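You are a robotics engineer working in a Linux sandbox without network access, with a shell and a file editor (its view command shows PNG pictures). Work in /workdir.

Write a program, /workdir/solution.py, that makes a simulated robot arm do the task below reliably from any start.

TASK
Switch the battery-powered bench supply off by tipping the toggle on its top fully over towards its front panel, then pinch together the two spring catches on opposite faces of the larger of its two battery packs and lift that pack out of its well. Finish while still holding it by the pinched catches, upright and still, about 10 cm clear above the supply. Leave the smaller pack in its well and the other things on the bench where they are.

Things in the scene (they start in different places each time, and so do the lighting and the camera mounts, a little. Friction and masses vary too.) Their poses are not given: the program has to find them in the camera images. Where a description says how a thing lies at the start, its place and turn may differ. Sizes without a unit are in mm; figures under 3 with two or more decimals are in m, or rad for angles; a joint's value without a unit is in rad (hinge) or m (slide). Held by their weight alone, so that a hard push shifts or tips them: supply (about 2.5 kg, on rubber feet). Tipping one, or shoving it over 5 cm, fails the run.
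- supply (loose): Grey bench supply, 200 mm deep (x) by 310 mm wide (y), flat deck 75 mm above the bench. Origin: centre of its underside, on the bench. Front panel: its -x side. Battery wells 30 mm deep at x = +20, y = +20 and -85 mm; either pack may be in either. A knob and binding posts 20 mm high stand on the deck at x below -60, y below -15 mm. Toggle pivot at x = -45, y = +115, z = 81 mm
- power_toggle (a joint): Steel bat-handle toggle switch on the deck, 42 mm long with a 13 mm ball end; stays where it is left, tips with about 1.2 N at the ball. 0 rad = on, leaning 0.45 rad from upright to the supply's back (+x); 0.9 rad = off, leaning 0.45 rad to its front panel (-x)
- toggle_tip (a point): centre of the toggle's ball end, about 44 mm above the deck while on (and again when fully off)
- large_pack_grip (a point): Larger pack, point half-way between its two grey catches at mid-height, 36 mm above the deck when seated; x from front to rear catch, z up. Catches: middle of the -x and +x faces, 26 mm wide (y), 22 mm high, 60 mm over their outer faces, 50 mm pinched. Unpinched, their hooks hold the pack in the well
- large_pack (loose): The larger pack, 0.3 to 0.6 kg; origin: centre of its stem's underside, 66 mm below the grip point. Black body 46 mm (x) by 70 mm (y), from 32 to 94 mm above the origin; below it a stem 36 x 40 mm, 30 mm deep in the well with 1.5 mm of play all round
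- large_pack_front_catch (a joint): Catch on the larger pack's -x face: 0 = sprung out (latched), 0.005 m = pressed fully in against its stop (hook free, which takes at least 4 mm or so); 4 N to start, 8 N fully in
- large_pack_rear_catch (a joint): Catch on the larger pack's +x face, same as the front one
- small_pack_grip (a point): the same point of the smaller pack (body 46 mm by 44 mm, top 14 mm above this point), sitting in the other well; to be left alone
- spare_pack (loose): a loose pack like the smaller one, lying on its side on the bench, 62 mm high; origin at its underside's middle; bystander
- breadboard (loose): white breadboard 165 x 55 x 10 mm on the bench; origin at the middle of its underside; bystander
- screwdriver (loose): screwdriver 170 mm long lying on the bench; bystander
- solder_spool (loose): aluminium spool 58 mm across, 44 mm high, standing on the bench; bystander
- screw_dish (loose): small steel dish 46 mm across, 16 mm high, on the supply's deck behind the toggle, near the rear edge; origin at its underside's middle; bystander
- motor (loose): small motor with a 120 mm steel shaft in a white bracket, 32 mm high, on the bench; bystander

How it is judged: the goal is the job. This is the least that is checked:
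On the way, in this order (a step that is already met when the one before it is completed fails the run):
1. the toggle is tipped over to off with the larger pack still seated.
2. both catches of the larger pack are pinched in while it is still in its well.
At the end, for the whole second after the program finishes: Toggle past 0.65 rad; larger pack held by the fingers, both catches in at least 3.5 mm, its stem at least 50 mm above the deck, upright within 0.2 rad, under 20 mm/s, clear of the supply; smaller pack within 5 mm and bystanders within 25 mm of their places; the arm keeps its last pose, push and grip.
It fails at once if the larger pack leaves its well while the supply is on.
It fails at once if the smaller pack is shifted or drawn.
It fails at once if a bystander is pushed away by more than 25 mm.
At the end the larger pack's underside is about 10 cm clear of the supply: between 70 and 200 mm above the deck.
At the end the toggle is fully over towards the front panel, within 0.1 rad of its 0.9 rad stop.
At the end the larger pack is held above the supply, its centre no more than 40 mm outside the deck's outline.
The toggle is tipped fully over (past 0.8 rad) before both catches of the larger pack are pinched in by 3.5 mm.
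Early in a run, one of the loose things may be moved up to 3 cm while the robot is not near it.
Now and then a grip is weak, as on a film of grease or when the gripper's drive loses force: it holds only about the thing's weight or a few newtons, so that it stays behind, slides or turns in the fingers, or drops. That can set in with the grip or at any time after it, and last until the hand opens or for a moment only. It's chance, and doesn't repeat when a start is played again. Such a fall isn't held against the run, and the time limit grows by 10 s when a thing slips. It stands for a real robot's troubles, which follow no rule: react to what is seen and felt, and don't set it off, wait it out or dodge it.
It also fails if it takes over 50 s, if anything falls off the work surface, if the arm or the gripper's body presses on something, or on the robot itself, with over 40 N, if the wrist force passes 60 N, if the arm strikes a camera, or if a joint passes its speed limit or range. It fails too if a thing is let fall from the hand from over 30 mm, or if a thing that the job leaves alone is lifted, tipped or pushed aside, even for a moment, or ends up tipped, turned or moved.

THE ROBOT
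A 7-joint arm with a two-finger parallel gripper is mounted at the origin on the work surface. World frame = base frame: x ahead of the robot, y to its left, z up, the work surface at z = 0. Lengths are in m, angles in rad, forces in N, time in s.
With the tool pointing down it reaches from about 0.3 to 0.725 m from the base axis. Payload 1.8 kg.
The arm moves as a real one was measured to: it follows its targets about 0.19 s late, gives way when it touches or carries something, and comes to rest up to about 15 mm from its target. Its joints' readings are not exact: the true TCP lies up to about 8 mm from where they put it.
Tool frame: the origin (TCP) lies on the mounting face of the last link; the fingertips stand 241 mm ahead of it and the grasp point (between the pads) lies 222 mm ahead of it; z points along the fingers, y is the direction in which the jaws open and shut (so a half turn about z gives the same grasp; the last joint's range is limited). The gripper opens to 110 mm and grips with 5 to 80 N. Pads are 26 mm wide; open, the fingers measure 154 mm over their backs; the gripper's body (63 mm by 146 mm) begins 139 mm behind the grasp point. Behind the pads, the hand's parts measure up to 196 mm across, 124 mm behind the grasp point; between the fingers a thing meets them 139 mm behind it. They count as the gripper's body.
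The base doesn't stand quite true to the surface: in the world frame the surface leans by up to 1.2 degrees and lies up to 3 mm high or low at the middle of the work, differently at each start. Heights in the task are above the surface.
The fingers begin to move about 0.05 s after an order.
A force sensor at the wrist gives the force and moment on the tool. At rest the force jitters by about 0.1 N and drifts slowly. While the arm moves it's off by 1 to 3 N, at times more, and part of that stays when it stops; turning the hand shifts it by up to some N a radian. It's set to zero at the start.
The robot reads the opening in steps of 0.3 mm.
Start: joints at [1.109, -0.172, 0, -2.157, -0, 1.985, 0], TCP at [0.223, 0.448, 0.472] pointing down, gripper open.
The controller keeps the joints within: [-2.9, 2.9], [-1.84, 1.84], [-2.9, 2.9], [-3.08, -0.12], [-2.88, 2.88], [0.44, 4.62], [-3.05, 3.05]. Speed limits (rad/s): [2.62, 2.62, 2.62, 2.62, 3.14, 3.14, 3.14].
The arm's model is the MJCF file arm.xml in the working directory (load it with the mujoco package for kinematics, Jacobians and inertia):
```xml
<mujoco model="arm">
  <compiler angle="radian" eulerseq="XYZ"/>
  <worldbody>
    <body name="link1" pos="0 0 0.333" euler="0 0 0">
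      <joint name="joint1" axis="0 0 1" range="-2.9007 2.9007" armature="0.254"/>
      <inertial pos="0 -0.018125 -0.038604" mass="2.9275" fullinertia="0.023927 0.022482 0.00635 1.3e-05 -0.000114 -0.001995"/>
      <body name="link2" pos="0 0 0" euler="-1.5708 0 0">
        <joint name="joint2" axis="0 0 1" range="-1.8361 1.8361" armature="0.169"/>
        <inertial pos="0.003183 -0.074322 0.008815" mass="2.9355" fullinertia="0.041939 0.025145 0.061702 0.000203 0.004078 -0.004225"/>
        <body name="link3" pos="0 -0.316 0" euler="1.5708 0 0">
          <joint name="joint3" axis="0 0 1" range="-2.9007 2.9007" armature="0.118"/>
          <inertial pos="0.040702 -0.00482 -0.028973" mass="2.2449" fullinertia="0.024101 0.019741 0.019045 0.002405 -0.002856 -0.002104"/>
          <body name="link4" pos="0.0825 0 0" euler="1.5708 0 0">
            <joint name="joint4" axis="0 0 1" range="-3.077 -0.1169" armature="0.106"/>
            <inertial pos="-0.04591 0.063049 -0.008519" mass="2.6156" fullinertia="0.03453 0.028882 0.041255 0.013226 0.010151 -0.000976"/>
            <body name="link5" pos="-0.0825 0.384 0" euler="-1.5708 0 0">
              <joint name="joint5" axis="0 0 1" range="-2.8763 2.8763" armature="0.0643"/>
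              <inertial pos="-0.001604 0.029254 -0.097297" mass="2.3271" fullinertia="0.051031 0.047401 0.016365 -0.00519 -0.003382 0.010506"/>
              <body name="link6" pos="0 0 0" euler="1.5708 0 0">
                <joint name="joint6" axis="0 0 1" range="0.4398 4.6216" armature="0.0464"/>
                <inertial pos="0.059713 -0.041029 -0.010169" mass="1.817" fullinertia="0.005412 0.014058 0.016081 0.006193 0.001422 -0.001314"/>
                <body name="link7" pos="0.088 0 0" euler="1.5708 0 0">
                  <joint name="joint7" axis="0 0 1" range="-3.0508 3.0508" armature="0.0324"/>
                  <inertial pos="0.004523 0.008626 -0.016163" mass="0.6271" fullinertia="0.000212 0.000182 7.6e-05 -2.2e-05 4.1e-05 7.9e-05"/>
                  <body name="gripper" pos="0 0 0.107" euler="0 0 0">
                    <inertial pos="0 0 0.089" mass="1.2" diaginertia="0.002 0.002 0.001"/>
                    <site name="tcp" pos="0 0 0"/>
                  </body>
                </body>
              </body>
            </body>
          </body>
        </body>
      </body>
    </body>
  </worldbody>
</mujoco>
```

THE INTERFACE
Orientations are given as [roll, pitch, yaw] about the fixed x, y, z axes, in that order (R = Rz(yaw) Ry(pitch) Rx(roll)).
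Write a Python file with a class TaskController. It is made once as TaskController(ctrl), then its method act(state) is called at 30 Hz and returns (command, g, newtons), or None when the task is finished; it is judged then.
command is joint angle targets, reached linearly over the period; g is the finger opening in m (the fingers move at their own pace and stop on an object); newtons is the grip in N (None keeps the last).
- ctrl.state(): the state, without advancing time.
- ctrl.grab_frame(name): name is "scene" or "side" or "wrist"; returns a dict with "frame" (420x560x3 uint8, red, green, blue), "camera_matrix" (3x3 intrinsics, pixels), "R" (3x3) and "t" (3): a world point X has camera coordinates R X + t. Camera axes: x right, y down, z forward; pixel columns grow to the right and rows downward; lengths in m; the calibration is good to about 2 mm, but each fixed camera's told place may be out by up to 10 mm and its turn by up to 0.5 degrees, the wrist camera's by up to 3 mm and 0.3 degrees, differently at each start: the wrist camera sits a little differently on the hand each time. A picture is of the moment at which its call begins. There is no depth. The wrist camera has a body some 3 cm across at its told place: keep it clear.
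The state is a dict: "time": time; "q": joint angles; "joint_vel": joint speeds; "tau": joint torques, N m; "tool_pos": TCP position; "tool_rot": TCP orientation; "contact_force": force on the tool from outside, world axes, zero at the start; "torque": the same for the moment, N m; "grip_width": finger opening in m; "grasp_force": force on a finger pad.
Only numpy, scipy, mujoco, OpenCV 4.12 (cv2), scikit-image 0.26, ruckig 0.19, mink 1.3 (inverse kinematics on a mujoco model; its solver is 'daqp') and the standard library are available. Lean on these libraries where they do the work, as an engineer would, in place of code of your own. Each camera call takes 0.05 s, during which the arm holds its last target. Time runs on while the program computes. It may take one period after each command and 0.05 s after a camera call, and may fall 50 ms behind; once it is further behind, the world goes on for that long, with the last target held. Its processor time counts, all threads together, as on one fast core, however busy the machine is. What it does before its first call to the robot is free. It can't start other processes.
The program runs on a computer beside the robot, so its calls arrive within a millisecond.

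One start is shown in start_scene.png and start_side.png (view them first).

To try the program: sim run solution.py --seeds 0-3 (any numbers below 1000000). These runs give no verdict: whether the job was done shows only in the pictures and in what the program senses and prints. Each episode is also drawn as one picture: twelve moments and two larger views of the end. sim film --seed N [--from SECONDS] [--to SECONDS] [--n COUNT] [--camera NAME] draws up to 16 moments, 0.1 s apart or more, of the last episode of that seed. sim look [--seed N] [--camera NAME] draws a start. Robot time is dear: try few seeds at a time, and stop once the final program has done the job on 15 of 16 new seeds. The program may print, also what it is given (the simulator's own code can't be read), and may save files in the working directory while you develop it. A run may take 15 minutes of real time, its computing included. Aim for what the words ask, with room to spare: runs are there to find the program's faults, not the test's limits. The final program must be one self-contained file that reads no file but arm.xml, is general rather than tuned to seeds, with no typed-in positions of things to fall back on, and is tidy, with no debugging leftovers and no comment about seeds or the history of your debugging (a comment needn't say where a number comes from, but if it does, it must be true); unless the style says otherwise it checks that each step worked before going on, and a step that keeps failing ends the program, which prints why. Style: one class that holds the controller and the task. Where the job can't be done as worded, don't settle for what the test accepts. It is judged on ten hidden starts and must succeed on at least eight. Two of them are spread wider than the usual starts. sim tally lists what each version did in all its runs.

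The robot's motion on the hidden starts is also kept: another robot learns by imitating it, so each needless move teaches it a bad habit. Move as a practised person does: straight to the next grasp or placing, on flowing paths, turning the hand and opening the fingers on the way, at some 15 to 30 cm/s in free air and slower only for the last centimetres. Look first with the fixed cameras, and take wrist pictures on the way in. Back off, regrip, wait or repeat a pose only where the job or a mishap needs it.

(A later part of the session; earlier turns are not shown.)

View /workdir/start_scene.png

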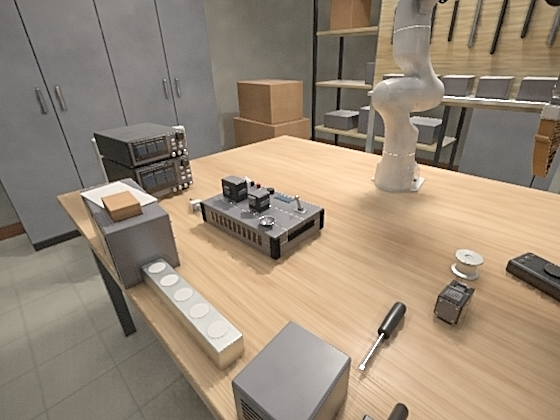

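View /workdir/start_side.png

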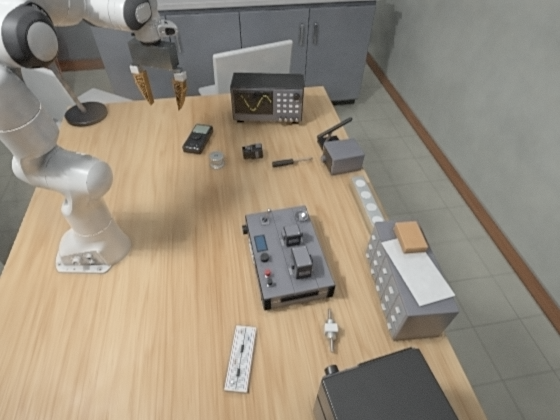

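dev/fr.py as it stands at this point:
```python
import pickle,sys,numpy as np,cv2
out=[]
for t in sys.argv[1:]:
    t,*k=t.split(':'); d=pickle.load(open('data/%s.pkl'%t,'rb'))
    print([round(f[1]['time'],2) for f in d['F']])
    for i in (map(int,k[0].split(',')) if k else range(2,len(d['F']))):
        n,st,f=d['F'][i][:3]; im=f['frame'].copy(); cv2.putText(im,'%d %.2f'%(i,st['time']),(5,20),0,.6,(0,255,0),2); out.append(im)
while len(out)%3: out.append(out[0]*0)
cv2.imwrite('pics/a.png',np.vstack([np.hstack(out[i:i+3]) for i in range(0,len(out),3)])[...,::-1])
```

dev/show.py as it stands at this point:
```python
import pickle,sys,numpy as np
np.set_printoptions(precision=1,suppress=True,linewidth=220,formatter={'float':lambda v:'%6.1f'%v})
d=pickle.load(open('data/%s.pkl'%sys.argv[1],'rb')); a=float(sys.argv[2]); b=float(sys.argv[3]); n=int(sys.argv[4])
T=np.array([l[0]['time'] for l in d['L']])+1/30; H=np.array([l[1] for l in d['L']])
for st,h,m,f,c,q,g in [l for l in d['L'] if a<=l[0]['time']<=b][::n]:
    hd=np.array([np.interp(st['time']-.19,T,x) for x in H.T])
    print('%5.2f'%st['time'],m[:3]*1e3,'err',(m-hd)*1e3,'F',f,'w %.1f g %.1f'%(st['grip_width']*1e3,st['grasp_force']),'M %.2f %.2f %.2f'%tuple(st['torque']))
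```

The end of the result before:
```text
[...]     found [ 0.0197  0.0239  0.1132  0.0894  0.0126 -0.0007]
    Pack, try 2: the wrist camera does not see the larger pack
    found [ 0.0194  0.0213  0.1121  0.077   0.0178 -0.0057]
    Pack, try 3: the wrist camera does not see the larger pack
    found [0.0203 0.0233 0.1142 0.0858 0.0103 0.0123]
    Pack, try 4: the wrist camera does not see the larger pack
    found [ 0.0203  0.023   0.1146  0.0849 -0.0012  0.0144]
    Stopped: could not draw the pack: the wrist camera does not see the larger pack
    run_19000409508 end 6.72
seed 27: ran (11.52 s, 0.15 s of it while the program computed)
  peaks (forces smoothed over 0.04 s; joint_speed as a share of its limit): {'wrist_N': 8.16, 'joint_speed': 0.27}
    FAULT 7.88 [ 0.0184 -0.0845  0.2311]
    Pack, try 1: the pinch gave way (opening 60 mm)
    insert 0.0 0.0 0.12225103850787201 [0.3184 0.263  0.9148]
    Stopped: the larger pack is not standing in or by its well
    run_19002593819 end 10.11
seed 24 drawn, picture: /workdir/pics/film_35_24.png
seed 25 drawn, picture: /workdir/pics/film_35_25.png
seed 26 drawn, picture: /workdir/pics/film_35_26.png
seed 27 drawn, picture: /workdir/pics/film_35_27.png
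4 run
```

```bash
cd /workdir; python dev/fr.py run_18954704801:5,6,7 run_18975322589:-3,-2,-1 run_19007252642:-3,-2,-1 run_19002593819:-3,-2,-1 run_19009033063:-5,-4,-1 >/dev/null; python dev/show.py run_18954704801 4 6.2 3; python dev/show.py run_18975322589 8.2 12 3;  python dev/show.py run_19009033063 8.2 16 4
```

View /workdir/pics/a.png

```text
 4.02 [ -81.1  116.7  130.4] err [   4.3    1.7    3.4    0.5  -13.3    4.7] F [   2.1    0.3    2.0] w 90.0 g 1.0 M 0.05 -0.75 -0.00
 4.12 [ -89.8  116.5  130.2] err [   2.7    1.5    3.2    0.6   -9.1    4.2] F [   1.0    0.0    1.6] w 90.0 g 0.9 M 0.07 -0.63 -0.00
 4.22 [ -98.6  116.4  128.9] err [   0.9    1.4    1.9    0.6   -5.3    3.8] F [   2.3   -0.0    0.9] w 90.0 g 1.2 M 0.17 -0.78 0.01
 4.32 [-102.4  116.4  128.2] err [   4.1    1.4    1.2    0.6  -14.8    3.8] F [   5.0    0.4   -0.2] w 90.0 g 2.3 M 0.17 -1.88 -0.00
 4.42 [-103.5  116.2  128.7] err [   9.9    1.2    1.7    0.6  -25.9    3.4] F [   7.0    0.7   -1.0] w 90.0 g 3.6 M 0.29 -2.57 0.01
 4.52 [-103.7  116.1  128.9] err [  13.4    1.1    1.9    0.6  -28.5    3.1] F [   7.6    0.9   -1.3] w 90.0 g 3.7 M 0.42 -2.69 0.02
 4.62 [-103.8  116.1  129.5] err [  13.0    1.1    1.5    0.6  -28.4    3.1] F [   8.0    0.7   -2.8] w 90.0 g 3.9 M 0.22 -2.69 -0.01
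 4.72 [-104.1  115.7  132.3] err [  11.2    0.7    0.8    0.6  -24.8    2.3] F [   7.4    0.6   -4.6] w 90.0 g 4.0 M 0.21 -2.52 -0.01
 4.82 [-103.9  114.5  137.9] err [   8.0   -0.2   -1.3    0.5  -15.9   -0.0] F [   4.8    0.8   -3.0] w 90.0 g 2.5 M 0.22 -1.59 -0.00
 4.92 [-105.7  111.5  147.8] err [  -0.1   -1.8   -3.1    0.5    7.0   -5.5] F [  -1.9    0.5   -0.5] w 90.0 g 0.0 M -0.02 0.19 -0.02
 5.02 [-102.4  106.5  162.3] err [  -6.5   -3.0   -2.5    0.6   20.4   -7.8] F [  -1.6    0.4   -0.1] w 90.0 g 0.0 M -0.03 0.18 -0.01
 5.12 [ -89.7   99.7  179.4] err [  -6.5   -3.0    1.3    0.4   12.8   -6.4] F [  -0.8    0.2    0.2] w 90.0 g 0.0 M -0.02 0.10 -0.01
 5.22 [ -72.5   91.3  194.0] err [  -3.5   -2.2    5.5   -0.2    0.5   -4.4] F [  -1.2   -0.1    2.3] w 90.0 g 0.0 M -0.02 0.02 -0.01
 5.32 [ -55.6   80.9  202.3] err [  -1.8   -1.7    6.6   -0.7   -3.2   -3.3] F [  -0.6   -1.0    1.6] w 90.0 g 0.0 M -0.01 0.03 -0.02
 5.42 [ -39.3   68.4  204.9] err [  -0.7   -2.0    5.1   -0.9   -2.1   -3.0] F [  -1.5   -0.1    0.4] w 90.0 g 0.0 M -0.02 0.03 -0.01
 5.52 [ -23.4   54.7  203.6] err [  -0.1   -2.9    2.4   -0.9    0.3   -2.9] F [  -0.9   -0.2    1.1] w 90.0 g 0.0 M -0.05 0.02 -0.01
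 5.67 [   0.2   36.8  196.9] err [   1.1   -1.5   -0.4    1.0    3.7    6.5] F [  -0.4   -0.5    1.4] w 90.0 g 0.0 M -0.14 -0.14 -0.01
 5.77 [  10.2   27.4  185.9] err [  -1.5    0.2   -1.0    1.7    9.1    5.9] F [   0.3   -0.9    2.1] w 90.0 g 0.0 M -0.15 -0.07 -0.01
 5.87 [  16.8   22.0  170.1] err [  -1.0    0.1    1.1    1.3    6.1    3.7] F [   0.2   -0.6   -0.2] w 90.0 g 0.0 M -0.15 -0.09 -0.02
 5.97 [  19.1   19.8  157.5] err [  -0.3   -0.7    5.4    0.8    2.3    1.1] F [  -0.4   -0.3   -1.3] w 90.0 g 0.0 M -0.11 -0.05 -0.02
 6.12 [  17.5   18.2  151.0] err [  -1.9   -2.3   -1.1    1.6    5.6   -0.8] F [  -0.9    0.4   -0.6] w 90.0 g 0.0 M -0.04 0.04 -0.01
 8.20 [  18.0  -86.6  223.7] err [  -1.7    0.3   -0.3   -0.2    4.1   -0.6] F [  -0.2   -0.0   -4.6] w 45.4 g 35.0 M -0.09 -0.01 0.01
 8.40 [  18.6  -86.9  236.9] err [  -1.1   -0.0   -1.8   -0.2    4.5   -0.9] F [  -0.1   -0.1   -4.9] w 56.7 g 4.7 M -0.11 0.01 0.01
 8.50 [  19.4  -87.2  239.6] err [  -0.4   -0.3   -0.6   -0.7    2.6   -0.9] F [  -0.1   -0.4   -5.5] w 57.0 g 4.7 M -0.11 -0.04 0.00
 8.60 [  19.7  -87.3  240.4] err [  -0.1   -0.4    0.0   -1.0    1.5   -0.9] F [  -0.3   -0.1   -5.3] w 56.4 g 5.0 M -0.12 -0.02 0.00
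 8.75 [  18.7  -87.0  238.5] err [  -1.0   -0.1   -0.4   -0.3    4.3   -0.9] F [  -0.2    0.1   -5.4] w 56.4 g 5.0 M -0.10 -0.04 0.01
 8.85 [  18.0  -86.7  233.4] err [  -1.7    0.0   -0.7    0.2    5.7   -0.8] F [   0.1   -0.2   -3.9] w 56.4 g 5.0 M -0.09 0.00 0.01
 9.00 [  18.3  -86.6  217.7] err [  -1.5   -0.2   -1.2   -0.7    2.1   -0.5] F [   0.9   -0.4   -6.3] w 56.4 g 5.0 M -0.12 -0.10 -0.00
 9.10 [  18.1  -86.4  203.9] err [  -1.7   -0.3   -0.2   -0.8    1.6   -0.2] F [   0.0   -0.7   -4.8] w 56.4 g 5.0 M -0.11 -0.04 0.00
 9.25 [  18.3  -85.6  179.3] err [  -1.5    0.0   -1.0   -0.8    1.0    1.1] F [   0.6    0.5   -6.6] w 56.4 g 5.0 M -0.12 -0.07 -0.00
 9.35 [  18.3  -84.6  164.5] err [  -1.5    0.7   -2.0   -0.2    2.7    2.0] F [   0.1   -0.9   -6.6] w 56.4 g 5.0 M -0.11 -0.02 0.00
 9.50 [  18.8  -83.5  149.5] err [  -1.0    1.5   -2.9   -0.0    3.1    2.2] F [   0.9    0.1   -6.9] w 56.4 g 5.0 M -0.09 -0.04 0.01
 9.60 [  19.0  -83.4  146.2] err [  -0.8    1.6   -2.7   -0.0    3.0    2.0] F [  -0.1   -0.1   -6.4] w 56.4 g 5.0 M -0.11 -0.02 0.00
 9.75 [  19.6  -83.5  146.2] err [  -0.2    1.4   -1.8   -0.5    1.4    1.9] F [  -0.3   -0.4   -5.4] w 56.4 g 5.0 M -0.11 -0.02 -0.00
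 9.85 [  19.7  -83.5  146.1] err [  -0.1    1.4   -1.4   -0.6    1.1    1.7] F [  -0.1   -0.1   -5.3] w 56.4 g 5.0 M -0.13 -0.02 0.00
10.00 [  19.8  -83.6  143.8] err [   0.0    1.4    0.4   -0.7    0.4    1.5] F [   0.2   -0.7   -5.2] w 56.4 g 5.0 M -0.08 -0.03 0.01
10.10 [  20.9  -84.6  141.1] err [   1.1    0.4    3.3   -3.0   -3.2    1.5] F [   0.0   -1.7    1.6] w 56.7 g 4.9 M -0.50 0.40 0.04
10.20 [  21.2  -86.2  140.5] err [   1.5   -1.2    8.7   -4.8   -5.9   -0.3] F [  -0.7   -1.5    1.2] w 56.4 g 5.0 M -0.42 0.43 0.05
10.30 [  21.1  -87.0  140.0] err [   1.4   -1.9   11.6   -5.5   -6.6   -1.3] F [  -1.1   -2.3    2.8] w 56.4 g 5.0 M -0.59 0.40 0.05
10.40 [  21.0  -87.3  139.9] err [   1.3   -2.2   10.5   -5.6   -6.6   -1.7] F [  -0.6   -2.1    2.7] w 56.4 g 5.0 M -0.59 0.32 0.04
10.50 [  21.1  -87.3  140.0] err [   1.3   -2.3    7.1   -5.7   -6.8   -1.7] F [  -0.6   -1.3    1.3] w 56.4 g 5.0 M -0.44 0.35 0.04
10.60 [  20.5  -87.1  140.4] err [   0.7   -2.1    1.9   -5.0   -4.5   -1.7] F [   0.0   -0.7   -2.0] w 56.4 g 5.0 M -0.13 0.05 0.01
10.70 [  19.8  -86.4  141.0] err [   0.0   -1.3   -3.4   -3.8   -1.3   -1.1] F [   0.8   -0.0   -4.8] w 56.4 g 5.0 M -0.07 -0.17 -0.00
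10.85 [  18.8  -85.1  142.4] err [  -1.1   -0.0   -7.6   -1.7    4.0    0.0] F [   0.1   -0.3   -5.9] w 56.4 g 5.0 M -0.05 -0.12 0.01
10.95 [  19.2  -85.2  144.6] err [  -0.6   -0.1   -6.0   -1.5    4.4    0.1] F [   0.1   -0.2   -5.9] w 56.4 g 5.0 M -0.11 -0.00 0.00
11.10 [  20.9  -85.7  147.0] err [   1.0   -0.6   -3.1   -2.5    1.0    0.1] F [   0.3    0.3   -4.6] w 56.4 g 5.0 M -0.08 -0.14 -0.00
11.20 [  20.2  -85.5  145.7] err [   0.1   -0.4   -1.8   -1.9    3.0    0.1] F [   0.4    0.2   -4.9] w 56.4 g 5.0 M -0.08 -0.05 0.00
11.35 [  19.9  -85.5  139.8] err [  -0.8   -0.4    0.3   -2.4    2.2    0.3] F [  -1.9   -3.1    4.8] w 56.7 g 4.9 M -1.14 0.44 0.06
11.45 [  20.8  -86.6  139.6] err [  -0.4   -1.4    6.2   -3.7   -1.2   -0.7] F [  -1.4   -1.2    0.7] w 56.7 g 5.0 M -0.39 0.49 0.03
11.55 [  20.8  -86.6  139.5] err [  -0.6   -1.4    8.4   -3.8   -1.3   -0.7] F [  -1.5   -1.8    2.3] w 56.4 g 5.0 M -0.50 0.51 0.06
11.65 [  20.8  -86.6  139.4] err [  -0.5   -1.4    7.9   -3.8   -1.4   -0.7] F [  -1.1   -1.8    3.1] w 56.4 g 5.0 M -0.57 0.48 0.05
11.75 [  21.0  -86.6  139.7] err [  -0.1   -1.4    5.5   -3.9   -1.8   -0.7] F [  -1.2   -1.1    0.4] w 56.4 g 5.0 M -0.34 0.55 0.06
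11.85 [  20.7  -86.5  139.9] err [   0.0   -1.2    0.8   -3.6   -0.7   -0.7] F [  -1.0   -0.9   -1.0] w 56.4 g 5.0 M -0.19 0.38 0.04
11.95 [  20.1  -86.1  140.3] err [  -0.1   -0.7   -4.2   -2.7    1.8   -0.4] F [  -0.4   -0.3   -4.0] w 56.4 g 5.0 M -0.02 0.07 0.01
 8.22 [  19.9  -86.5  225.4] err [  -2.7   -0.0   -0.7    0.2    6.2   -2.3] F [   0.0   -0.1   -2.5] w 45.4 g 35.0 M -0.08 0.02 -0.00
 8.41 [  21.5  -87.0  237.6] err [  -1.2   -0.5   -1.0   -0.1    5.4   -2.3] F [  -0.3    0.3   -0.6] w 61.2 g 0.0 M -0.08 0.05 0.01
 8.54 [  23.4  -87.3  245.0] err [   0.7   -0.8    4.5   -2.2   -3.2   -1.9] F [   0.1   -0.2    0.3] w 63.7 g 0.0 M -0.06 -0.03 -0.00
 8.72 [  22.2  -86.9  245.8] err [  -0.5   -0.4    6.8   -2.3   -3.7   -1.4] F [  -0.0    0.5    1.0] w 64.0 g 0.0 M -0.06 0.00 0.00
 8.86 [  19.2  -86.1  239.8] err [  -3.5    0.4    3.6   -0.6    3.5   -1.0] F [   0.1    0.2    0.1] w 40.0 g 0.0 M -0.04 0.05 0.00
 8.99 [  19.7  -86.2  234.8] err [  -3.0    0.4   -0.4   -0.6    3.2   -0.7] F [  -0.1    0.1    0.2] w 35.2 g 0.0 M -0.05 0.02 0.00
 9.12 [  21.4  -86.5  229.9] err [  -1.2    0.0   -0.0   -1.0    1.2   -0.5] F [   0.2   -0.1    0.4] w 35.0 g 0.0 M -0.06 -0.01 -0.00
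 9.26 [  22.2  -86.6  224.0] err [  -0.4   -0.0    2.0   -1.4   -0.4   -0.3] F [  -0.0    0.1    0.2] w 35.0 g 0.0 M -0.06 -0.01 0.00
 9.39 [  21.9  -86.4  215.8] err [  -0.7    0.2    1.8   -1.3   -0.5   -0.0] F [  -0.5   -0.3    0.4] w 35.0 g 0.0 M -0.05 0.00 0.00
 9.53 [  21.5  -86.2  206.1] err [  -1.0    0.4    0.1   -1.0    0.7    0.2] F [  -0.4    0.1   -0.2] w 35.0 g 0.0 M -0.05 0.02 0.01
 9.66 [  21.8  -86.2  197.0] err [  -0.7    0.5   -1.0   -0.8    1.2    0.3] F [  -0.3    0.2    0.1] w 35.0 g 0.0 M -0.05 0.01 -0.00
 9.79 [  22.3  -86.2  189.4] err [  -0.1    0.5   -0.6   -0.8    0.6    0.5] F [  -0.4    0.0    0.3] w 35.0 g 0.0 M -0.06 0.00 0.00
 9.93 [  22.4  -86.2  182.1] err [   0.0    0.6    0.1   -0.9   -0.1    0.6] F [  -0.1   -0.3    0.3] w 35.0 g 0.0 M -0.06 -0.00 0.00
10.06 [  22.8  -86.2  175.5] err [   0.5    0.6    1.5   -1.3   -1.8    0.7] F [  -3.3   -0.1   14.1] w 35.0 g 8.3 M -0.04 1.18 0.01
10.19 [  23.2  -86.9  175.5] err [   0.9   -0.1    9.5   -1.9   -4.6    0.2] F [  -2.8    0.2   12.9] w 35.0 g 6.5 M 0.12 1.08 0.01
10.32 [  23.7  -87.6  174.8] err [   1.5   -0.7   16.8   -2.6   -7.5   -0.1] F [  -4.8    0.3   21.3] w 35.0 g 10.6 M 0.19 1.78 0.02
10.46 [  23.6  -88.1  174.5] err [   1.4   -1.2   23.5   -3.1   -9.3   -0.3] F [  -5.2   -0.2   24.4] w 35.0 g 12.1 M 0.22 1.79 0.03
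10.64 [  24.1  -88.3  174.1] err [   1.9   -1.4   25.9   -4.2  -14.1   -0.3] F [  -2.1   -0.1   15.1] w 44.0 g 6.1 M -0.08 0.28 -0.01
10.78 [  31.3  -89.8  168.3] err [   9.1   -2.9   20.1   -9.8  -37.6   -0.1] F [   3.2   -0.0   16.6] w 84.3 g 8.6 M -0.20 -2.21 -0.02
10.91 [  32.4  -89.7  153.3] err [  10.2   -2.8    5.0   -8.8  -34.6    0.5] F [   5.0    1.8   -2.2] w 89.7 g 8.2 M 0.61 -3.41 0.24
11.04 [  38.8  -88.2  139.1] err [  16.6   -1.3   -9.1   -7.5  -41.5    3.1] F [   8.7   -0.1    4.9] w 90.0 g 5.3 M -0.36 -3.23 -0.01
11.28 [  39.8  -88.3  138.7] err [  17.6   -1.4   -9.5   -7.6  -42.2    3.3] F [   4.7    1.0    3.1] w 90.0 g 2.8 M 0.03 -1.77 0.04
11.41 [  39.2  -88.1  139.4] err [  16.9   -1.2   -8.9   -7.0  -39.8    3.3] F [   6.1    0.3    1.7] w 90.0 g 3.4 M -0.22 -2.30 0.01
11.54 [  36.7  -87.8  145.3] err [  14.0   -0.9   -5.3   -3.9  -26.0    3.0] F [   5.0   -0.4    1.2] w 90.0 g 2.2 M -0.26 -1.63 -0.02
11.68 [  30.5  -87.5  155.9] err [   6.1   -0.4   -3.6    0.2   -7.3    1.7] F [   2.8   -0.3    0.8] w 90.0 g 1.2 M -0.28 -0.94 -0.02
11.81 [  22.1  -86.3  170.3] err [  -5.2    0.9   -6.0    5.7   16.7    0.8] F [   0.5    0.5   -0.3] w 90.0 g 0.6 M -0.06 -0.39 -0.00
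11.94 [  21.9  -85.6  191.2] err [  -7.9    1.7   -5.9    6.6   20.2    0.5] F [  -0.0    0.6   -0.3] w 90.0 g 0.0 M -0.07 0.01 0.00
12.07 [  25.6  -85.4  214.3] err [  -4.6    1.6   -3.0    4.2   10.3    0.5] F [   0.4    0.1    1.1] w 90.0 g 0.0 M -0.08 -0.11 -0.00
12.21 [  23.5  -84.6  229.5] err [  -2.9    1.6   -1.9    3.2    6.1    0.5] F [   0.2    0.1    2.0] w 90.0 g 0.0 M -0.06 -0.04 0.01
12.34 [  19.5  -84.3  233.5] err [  -1.7    0.9   -1.4    3.0    5.8   -0.4] F [  -0.6   -0.2    0.3] w 90.0 g 0.0 M -0.05 0.02 -0.00
12.47 [  16.8  -84.1  232.4] err [  -3.2    0.9   -2.6    3.6    9.2   -1.2] F [  -0.3   -0.2    0.2] w 90.0 g 0.0 M -0.07 0.01 0.00
12.66 [  16.2  -84.0  231.8] err [  -3.8    1.0   -3.2    3.9   10.5   -1.3] F [   0.1   -0.1    0.0] w 90.0 g 0.0 M -0.07 -0.04 0.00
12.79 [  16.3  -84.1  232.7] err [  -3.7    0.9   -2.3    3.6    9.1   -1.3] F [   0.4    0.1    0.4] w 90.0 g 0.0 M -0.08 -0.03 0.01
12.93 [  16.8  -84.2  233.2] err [  -3.2    0.8   -1.6    3.1    7.2   -1.3] F [  -0.5   -0.1    0.2] w 90.0 g 0.0 M -0.05 -0.01 -0.01
13.06 [  18.2  -84.6  231.1] err [  -1.6    0.5   -0.8    0.7    1.5   -1.4] F [  -0.4    0.3    1.1] w 90.0 g 0.0 M -0.05 -0.03 0.00
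13.19 [  18.1  -85.6  220.9] err [  -1.3   -0.2   -0.9   -3.0    1.5   -1.3] F [  -0.3    1.0    1.6] w 90.0 g 0.0 M -0.04 -0.03 -0.00
13.32 [  17.3  -87.0  201.3] err [  -1.2   -1.0   -2.2   -5.1    3.1   -0.0] F [   0.0    0.5    0.9] w 90.0 g 0.0 M -0.08 -0.03 0.00
13.46 [  16.6  -87.8  176.8] err [  -0.8   -0.9   -3.5   -2.7    3.1    0.0] F [  -0.1    0.2    0.6] w 90.0 g 0.0 M -0.11 -0.04 0.00
13.59 [  16.0  -88.6  153.7] err [  -0.3   -1.0   -3.3   -1.7    1.6   -0.2] F [  -0.2    0.3    4.4] w 90.0 g 3.2 M 0.07 -0.58 -0.01
13.72 [  25.2  -88.6  147.4] err [   9.7   -0.4    9.2   -3.3  -27.4    0.4] F [   2.1    0.6    6.9] w 90.0 g 3.4 M 0.03 -1.06 -0.02
13.86 [  25.6  -88.8  144.6] err [  10.7   -0.2   16.8   -6.0  -32.5    0.2] F [   3.7    1.1   11.3] w 90.0 g 5.2 M 0.25 -1.93 -0.02
13.99 [  27.9  -88.8  142.2] err [  13.1   -0.0   17.5   -5.7  -40.2    0.1] F [   3.8    1.2   15.7] w 90.0 g 7.9 M 0.33 -2.28 -0.02
14.12 [  28.3  -89.1  141.6] err [  13.6   -0.3   17.1   -5.5  -41.5    0.3] F [   3.8    2.0   18.0] w 90.0 g 8.8 M 0.56 -2.34 0.01
14.26 [  28.2  -89.0  141.4] err [  13.4   -0.3   16.9   -5.3  -41.1    0.4] F [   4.7    2.3   19.3] w 90.0 g 9.5 M 0.58 -2.67 -0.01
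14.39 [  28.1  -89.0  141.1] err [  13.3   -0.2   16.7   -5.2  -40.7    0.4] F [   5.0    2.4   21.1] w 90.0 g 10.4 M 0.63 -2.99 -0.01
14.53 [  28.0  -89.0  140.8] err [  13.3   -0.2   16.4   -5.1  -40.3    0.4] F [   5.6    2.2   23.0] w 90.0 g 11.2 M 0.66 -3.28 -0.02
14.66 [  28.0  -88.9  140.6] err [  13.2   -0.2   16.2   -5.0  -39.9    0.4] F [   6.2    2.2   24.6] w 90.0 g 12.1 M 0.70 -3.60 -0.03
14.79 [  27.9  -88.9  140.3] err [  13.1   -0.2   15.9   -4.8  -39.5    0.4] F [   7.1    2.5   26.4] w 90.0 g 13.0 M 0.73 -3.91 -0.02
14.93 [  27.8  -88.9  140.1] err [  13.0   -0.1   15.7   -4.7  -39.1    0.3] F [   7.5    2.5   28.1] w 90.0 g 13.8 M 0.76 -4.23 -0.03
15.06 [  27.7  -88.9  139.8] err [  13.0   -0.1   15.4   -4.6  -38.7    0.3] F [   8.4    2.4   29.7] w 90.2 g 14.6 M 0.77 -4.53 -0.04
15.24 [  27.6  -88.9  139.5] err [  12.9   -0.1   15.1   -4.5  -38.3    0.3] F [   9.4    2.7   31.9] w 90.2 g 15.7 M 0.81 -4.96 -0.05
15.38 [  27.6  -88.9  139.3] err [  12.8   -0.1   14.9   -4.4  -37.9    0.2] F [   9.9    2.6   33.4] w 90.2 g 16.5 M 0.87 -5.28 -0.06
15.51 [  27.5  -88.9  139.1] err [  12.7   -0.1   14.7   -4.3  -37.6    0.2] F [  10.5    2.7   34.9] w 90.2 g 17.2 M 0.88 -5.57 -0.07
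15.74 [  27.4  -88.9  138.9] err [  12.7   -0.1   14.5   -4.2  -37.3    0.1] F [  11.1    3.0   36.3] w 90.2 g 18.0 M 0.91 -5.90 -0.08
15.88 [  27.4  -88.9  138.8] err [  12.6   -0.2   14.3   -4.1  -37.1    0.0] F [  11.4    3.0   37.3] w 90.2 g 18.6 M 0.99 -6.14 -0.07
```

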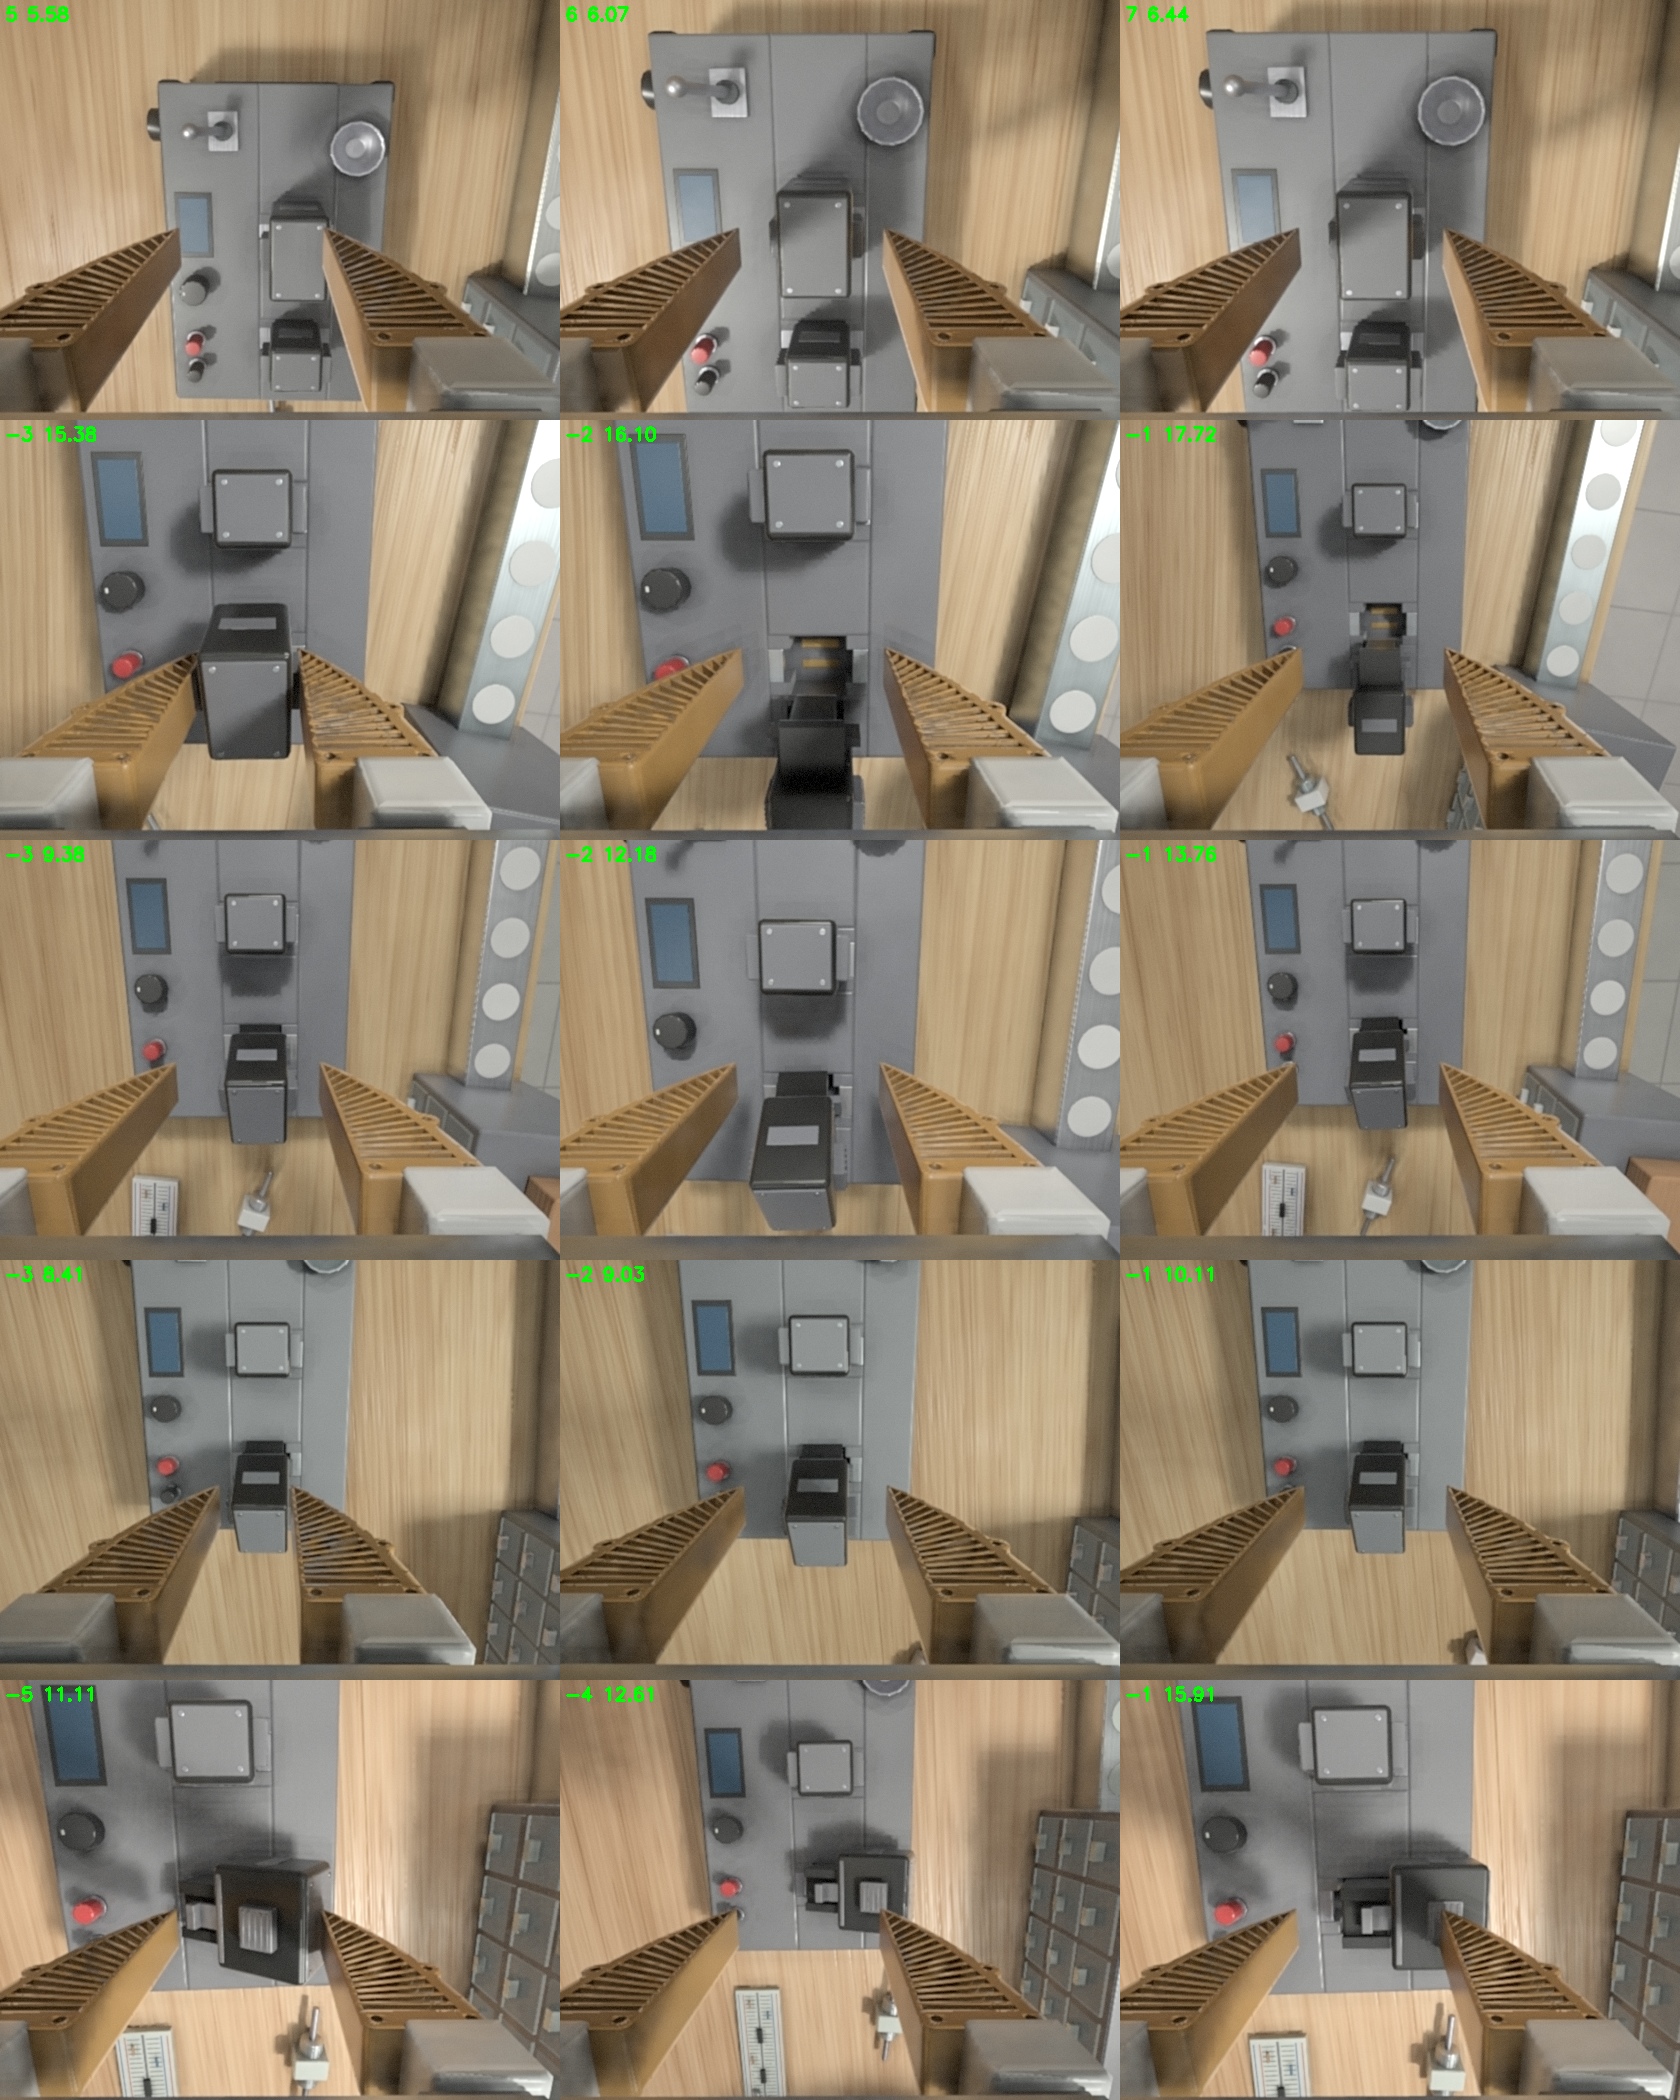

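```bash
cd /workdir; cat > dev/lid.py <<'E'
import sys; sys.path.insert(0,'.')
import pickle,glob,time,numpy as np,solution as S,cv2
from scipy.optimize import least_squares
np.set_printoptions(precision=4,suppress=True,linewidth=220)
class C:
    def state(s): return s.st
    def grab_frame(s,n): return s.f
D=[pickle.load(open(fn,'rb')) for fn in sorted(glob.glob('data/run_*'))[2:10]]
for d in D:
    c=C(); T=S.TaskController(c); T.in_hand=np.zeros(6)
    for n,st,f,sup,pack in d['F'][6:8]+d['F'][10:11]:
        c.st,c.f=st,f; T.supply=sup; T.state=st; T.opening=S.OPEN if st['grip_width']>.07 else S.SHUT; fr=T._picture(n)
        g=T._compose(sup,pack if T.opening==S.OPEN else fr['hand'])
        p=T._search(fr,T.lid_marks,[T._moved(g,z=z) for z in (0,.005)],.012,.001); p=T._fit(fr,T.lid_marks,p,[.01,.01,.01,.001,.001,.03],(3,2))[0]
        e,nn,o,_=T._edges(fr,T.lid_marks,p,3); k=np.isfinite(o); M=T.lid_marks[k,:3]-[0,0,.0295]; p=T._compose(p,np.array([0,0,.0295,0,0,0]))
        r=least_squares(lambda x:((T._project(fr,T._place(p,T._place(np.r_[x[:4],0,x[4]],M*[1,1+x[5],1])))-e[k])*nn[k]).sum(1),np.zeros(6),loss='cauchy',f_scale=.5,x_scale=[.001]*3+[.01]*3)
        print(round(fr['hand'][2],3),T.opening,'dz %.1f tilt %.3f len %.1f'%(T._relative(g,T._compose(p,np.r_[r.x[:3],0,0,0]))[2]*1e3,r.x[3],65*(1+r.x[5])),r.fun.std().round(2))
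E
python dev/lid.py
```

```text
0.16 0.09 dz 29.2 tilt 0.000 len 64.7 0.27
0.112 0.09 dz 29.0 tilt 0.001 len 64.5 0.63
0.131 0.035 dz 29.6 tilt 0.004 len 65.1 0.64
0.155 0.09 dz 29.6 tilt 0.011 len 62.7 0.13
0.112 0.09 dz 31.1 tilt 0.007 len 64.8 0.33
0.126 0.035 dz 30.6 tilt -0.037 len 63.6 0.44
0.161 0.09 dz 32.8 tilt -0.001 len 315.3 0.12
0.112 0.09 dz 33.5 tilt 0.025 len 66.0 0.37
0.129 0.035 dz 33.5 tilt 0.021 len 65.4 0.66
0.162 0.09 dz 32.9 tilt 0.000 len 943.2 0.11
0.113 0.09 dz -8240.2 tilt 0.818 len 8912.5 0.41
0.127 0.035 dz 33.4 tilt 0.007 len 65.4 0.3
0.159 0.09 dz 30.1 tilt 0.000 len 63.6 0.56
0.115 0.09 dz 34.6 tilt -0.012 len 63.9 0.44
0.13 0.035 dz 34.4 tilt -0.004 len 64.3 0.63
0.157 0.09 dz 31.7 tilt 0.001 len 64.1 0.14
0.111 0.09 dz 31.1 tilt 0.005 len 64.3 0.23
0.13 0.035 dz 29.5 tilt -0.001 len 64.5 0.27
0.159 0.09 dz 32.1 tilt -0.050 len 63.8 0.39
0.112 0.09 dz 32.6 tilt 0.007 len 64.8 0.51
0.13 0.035 dz 33.2 tilt -0.001 len 64.8 0.61
0.158 0.09 dz 31.0 tilt -0.013 len 64.7 0.44
0.113 0.09 dz 31.9 tilt 0.010 len 65.1 0.41
0.132 0.035 dz 32.2 tilt 0.035 len 64.2 0.26
```

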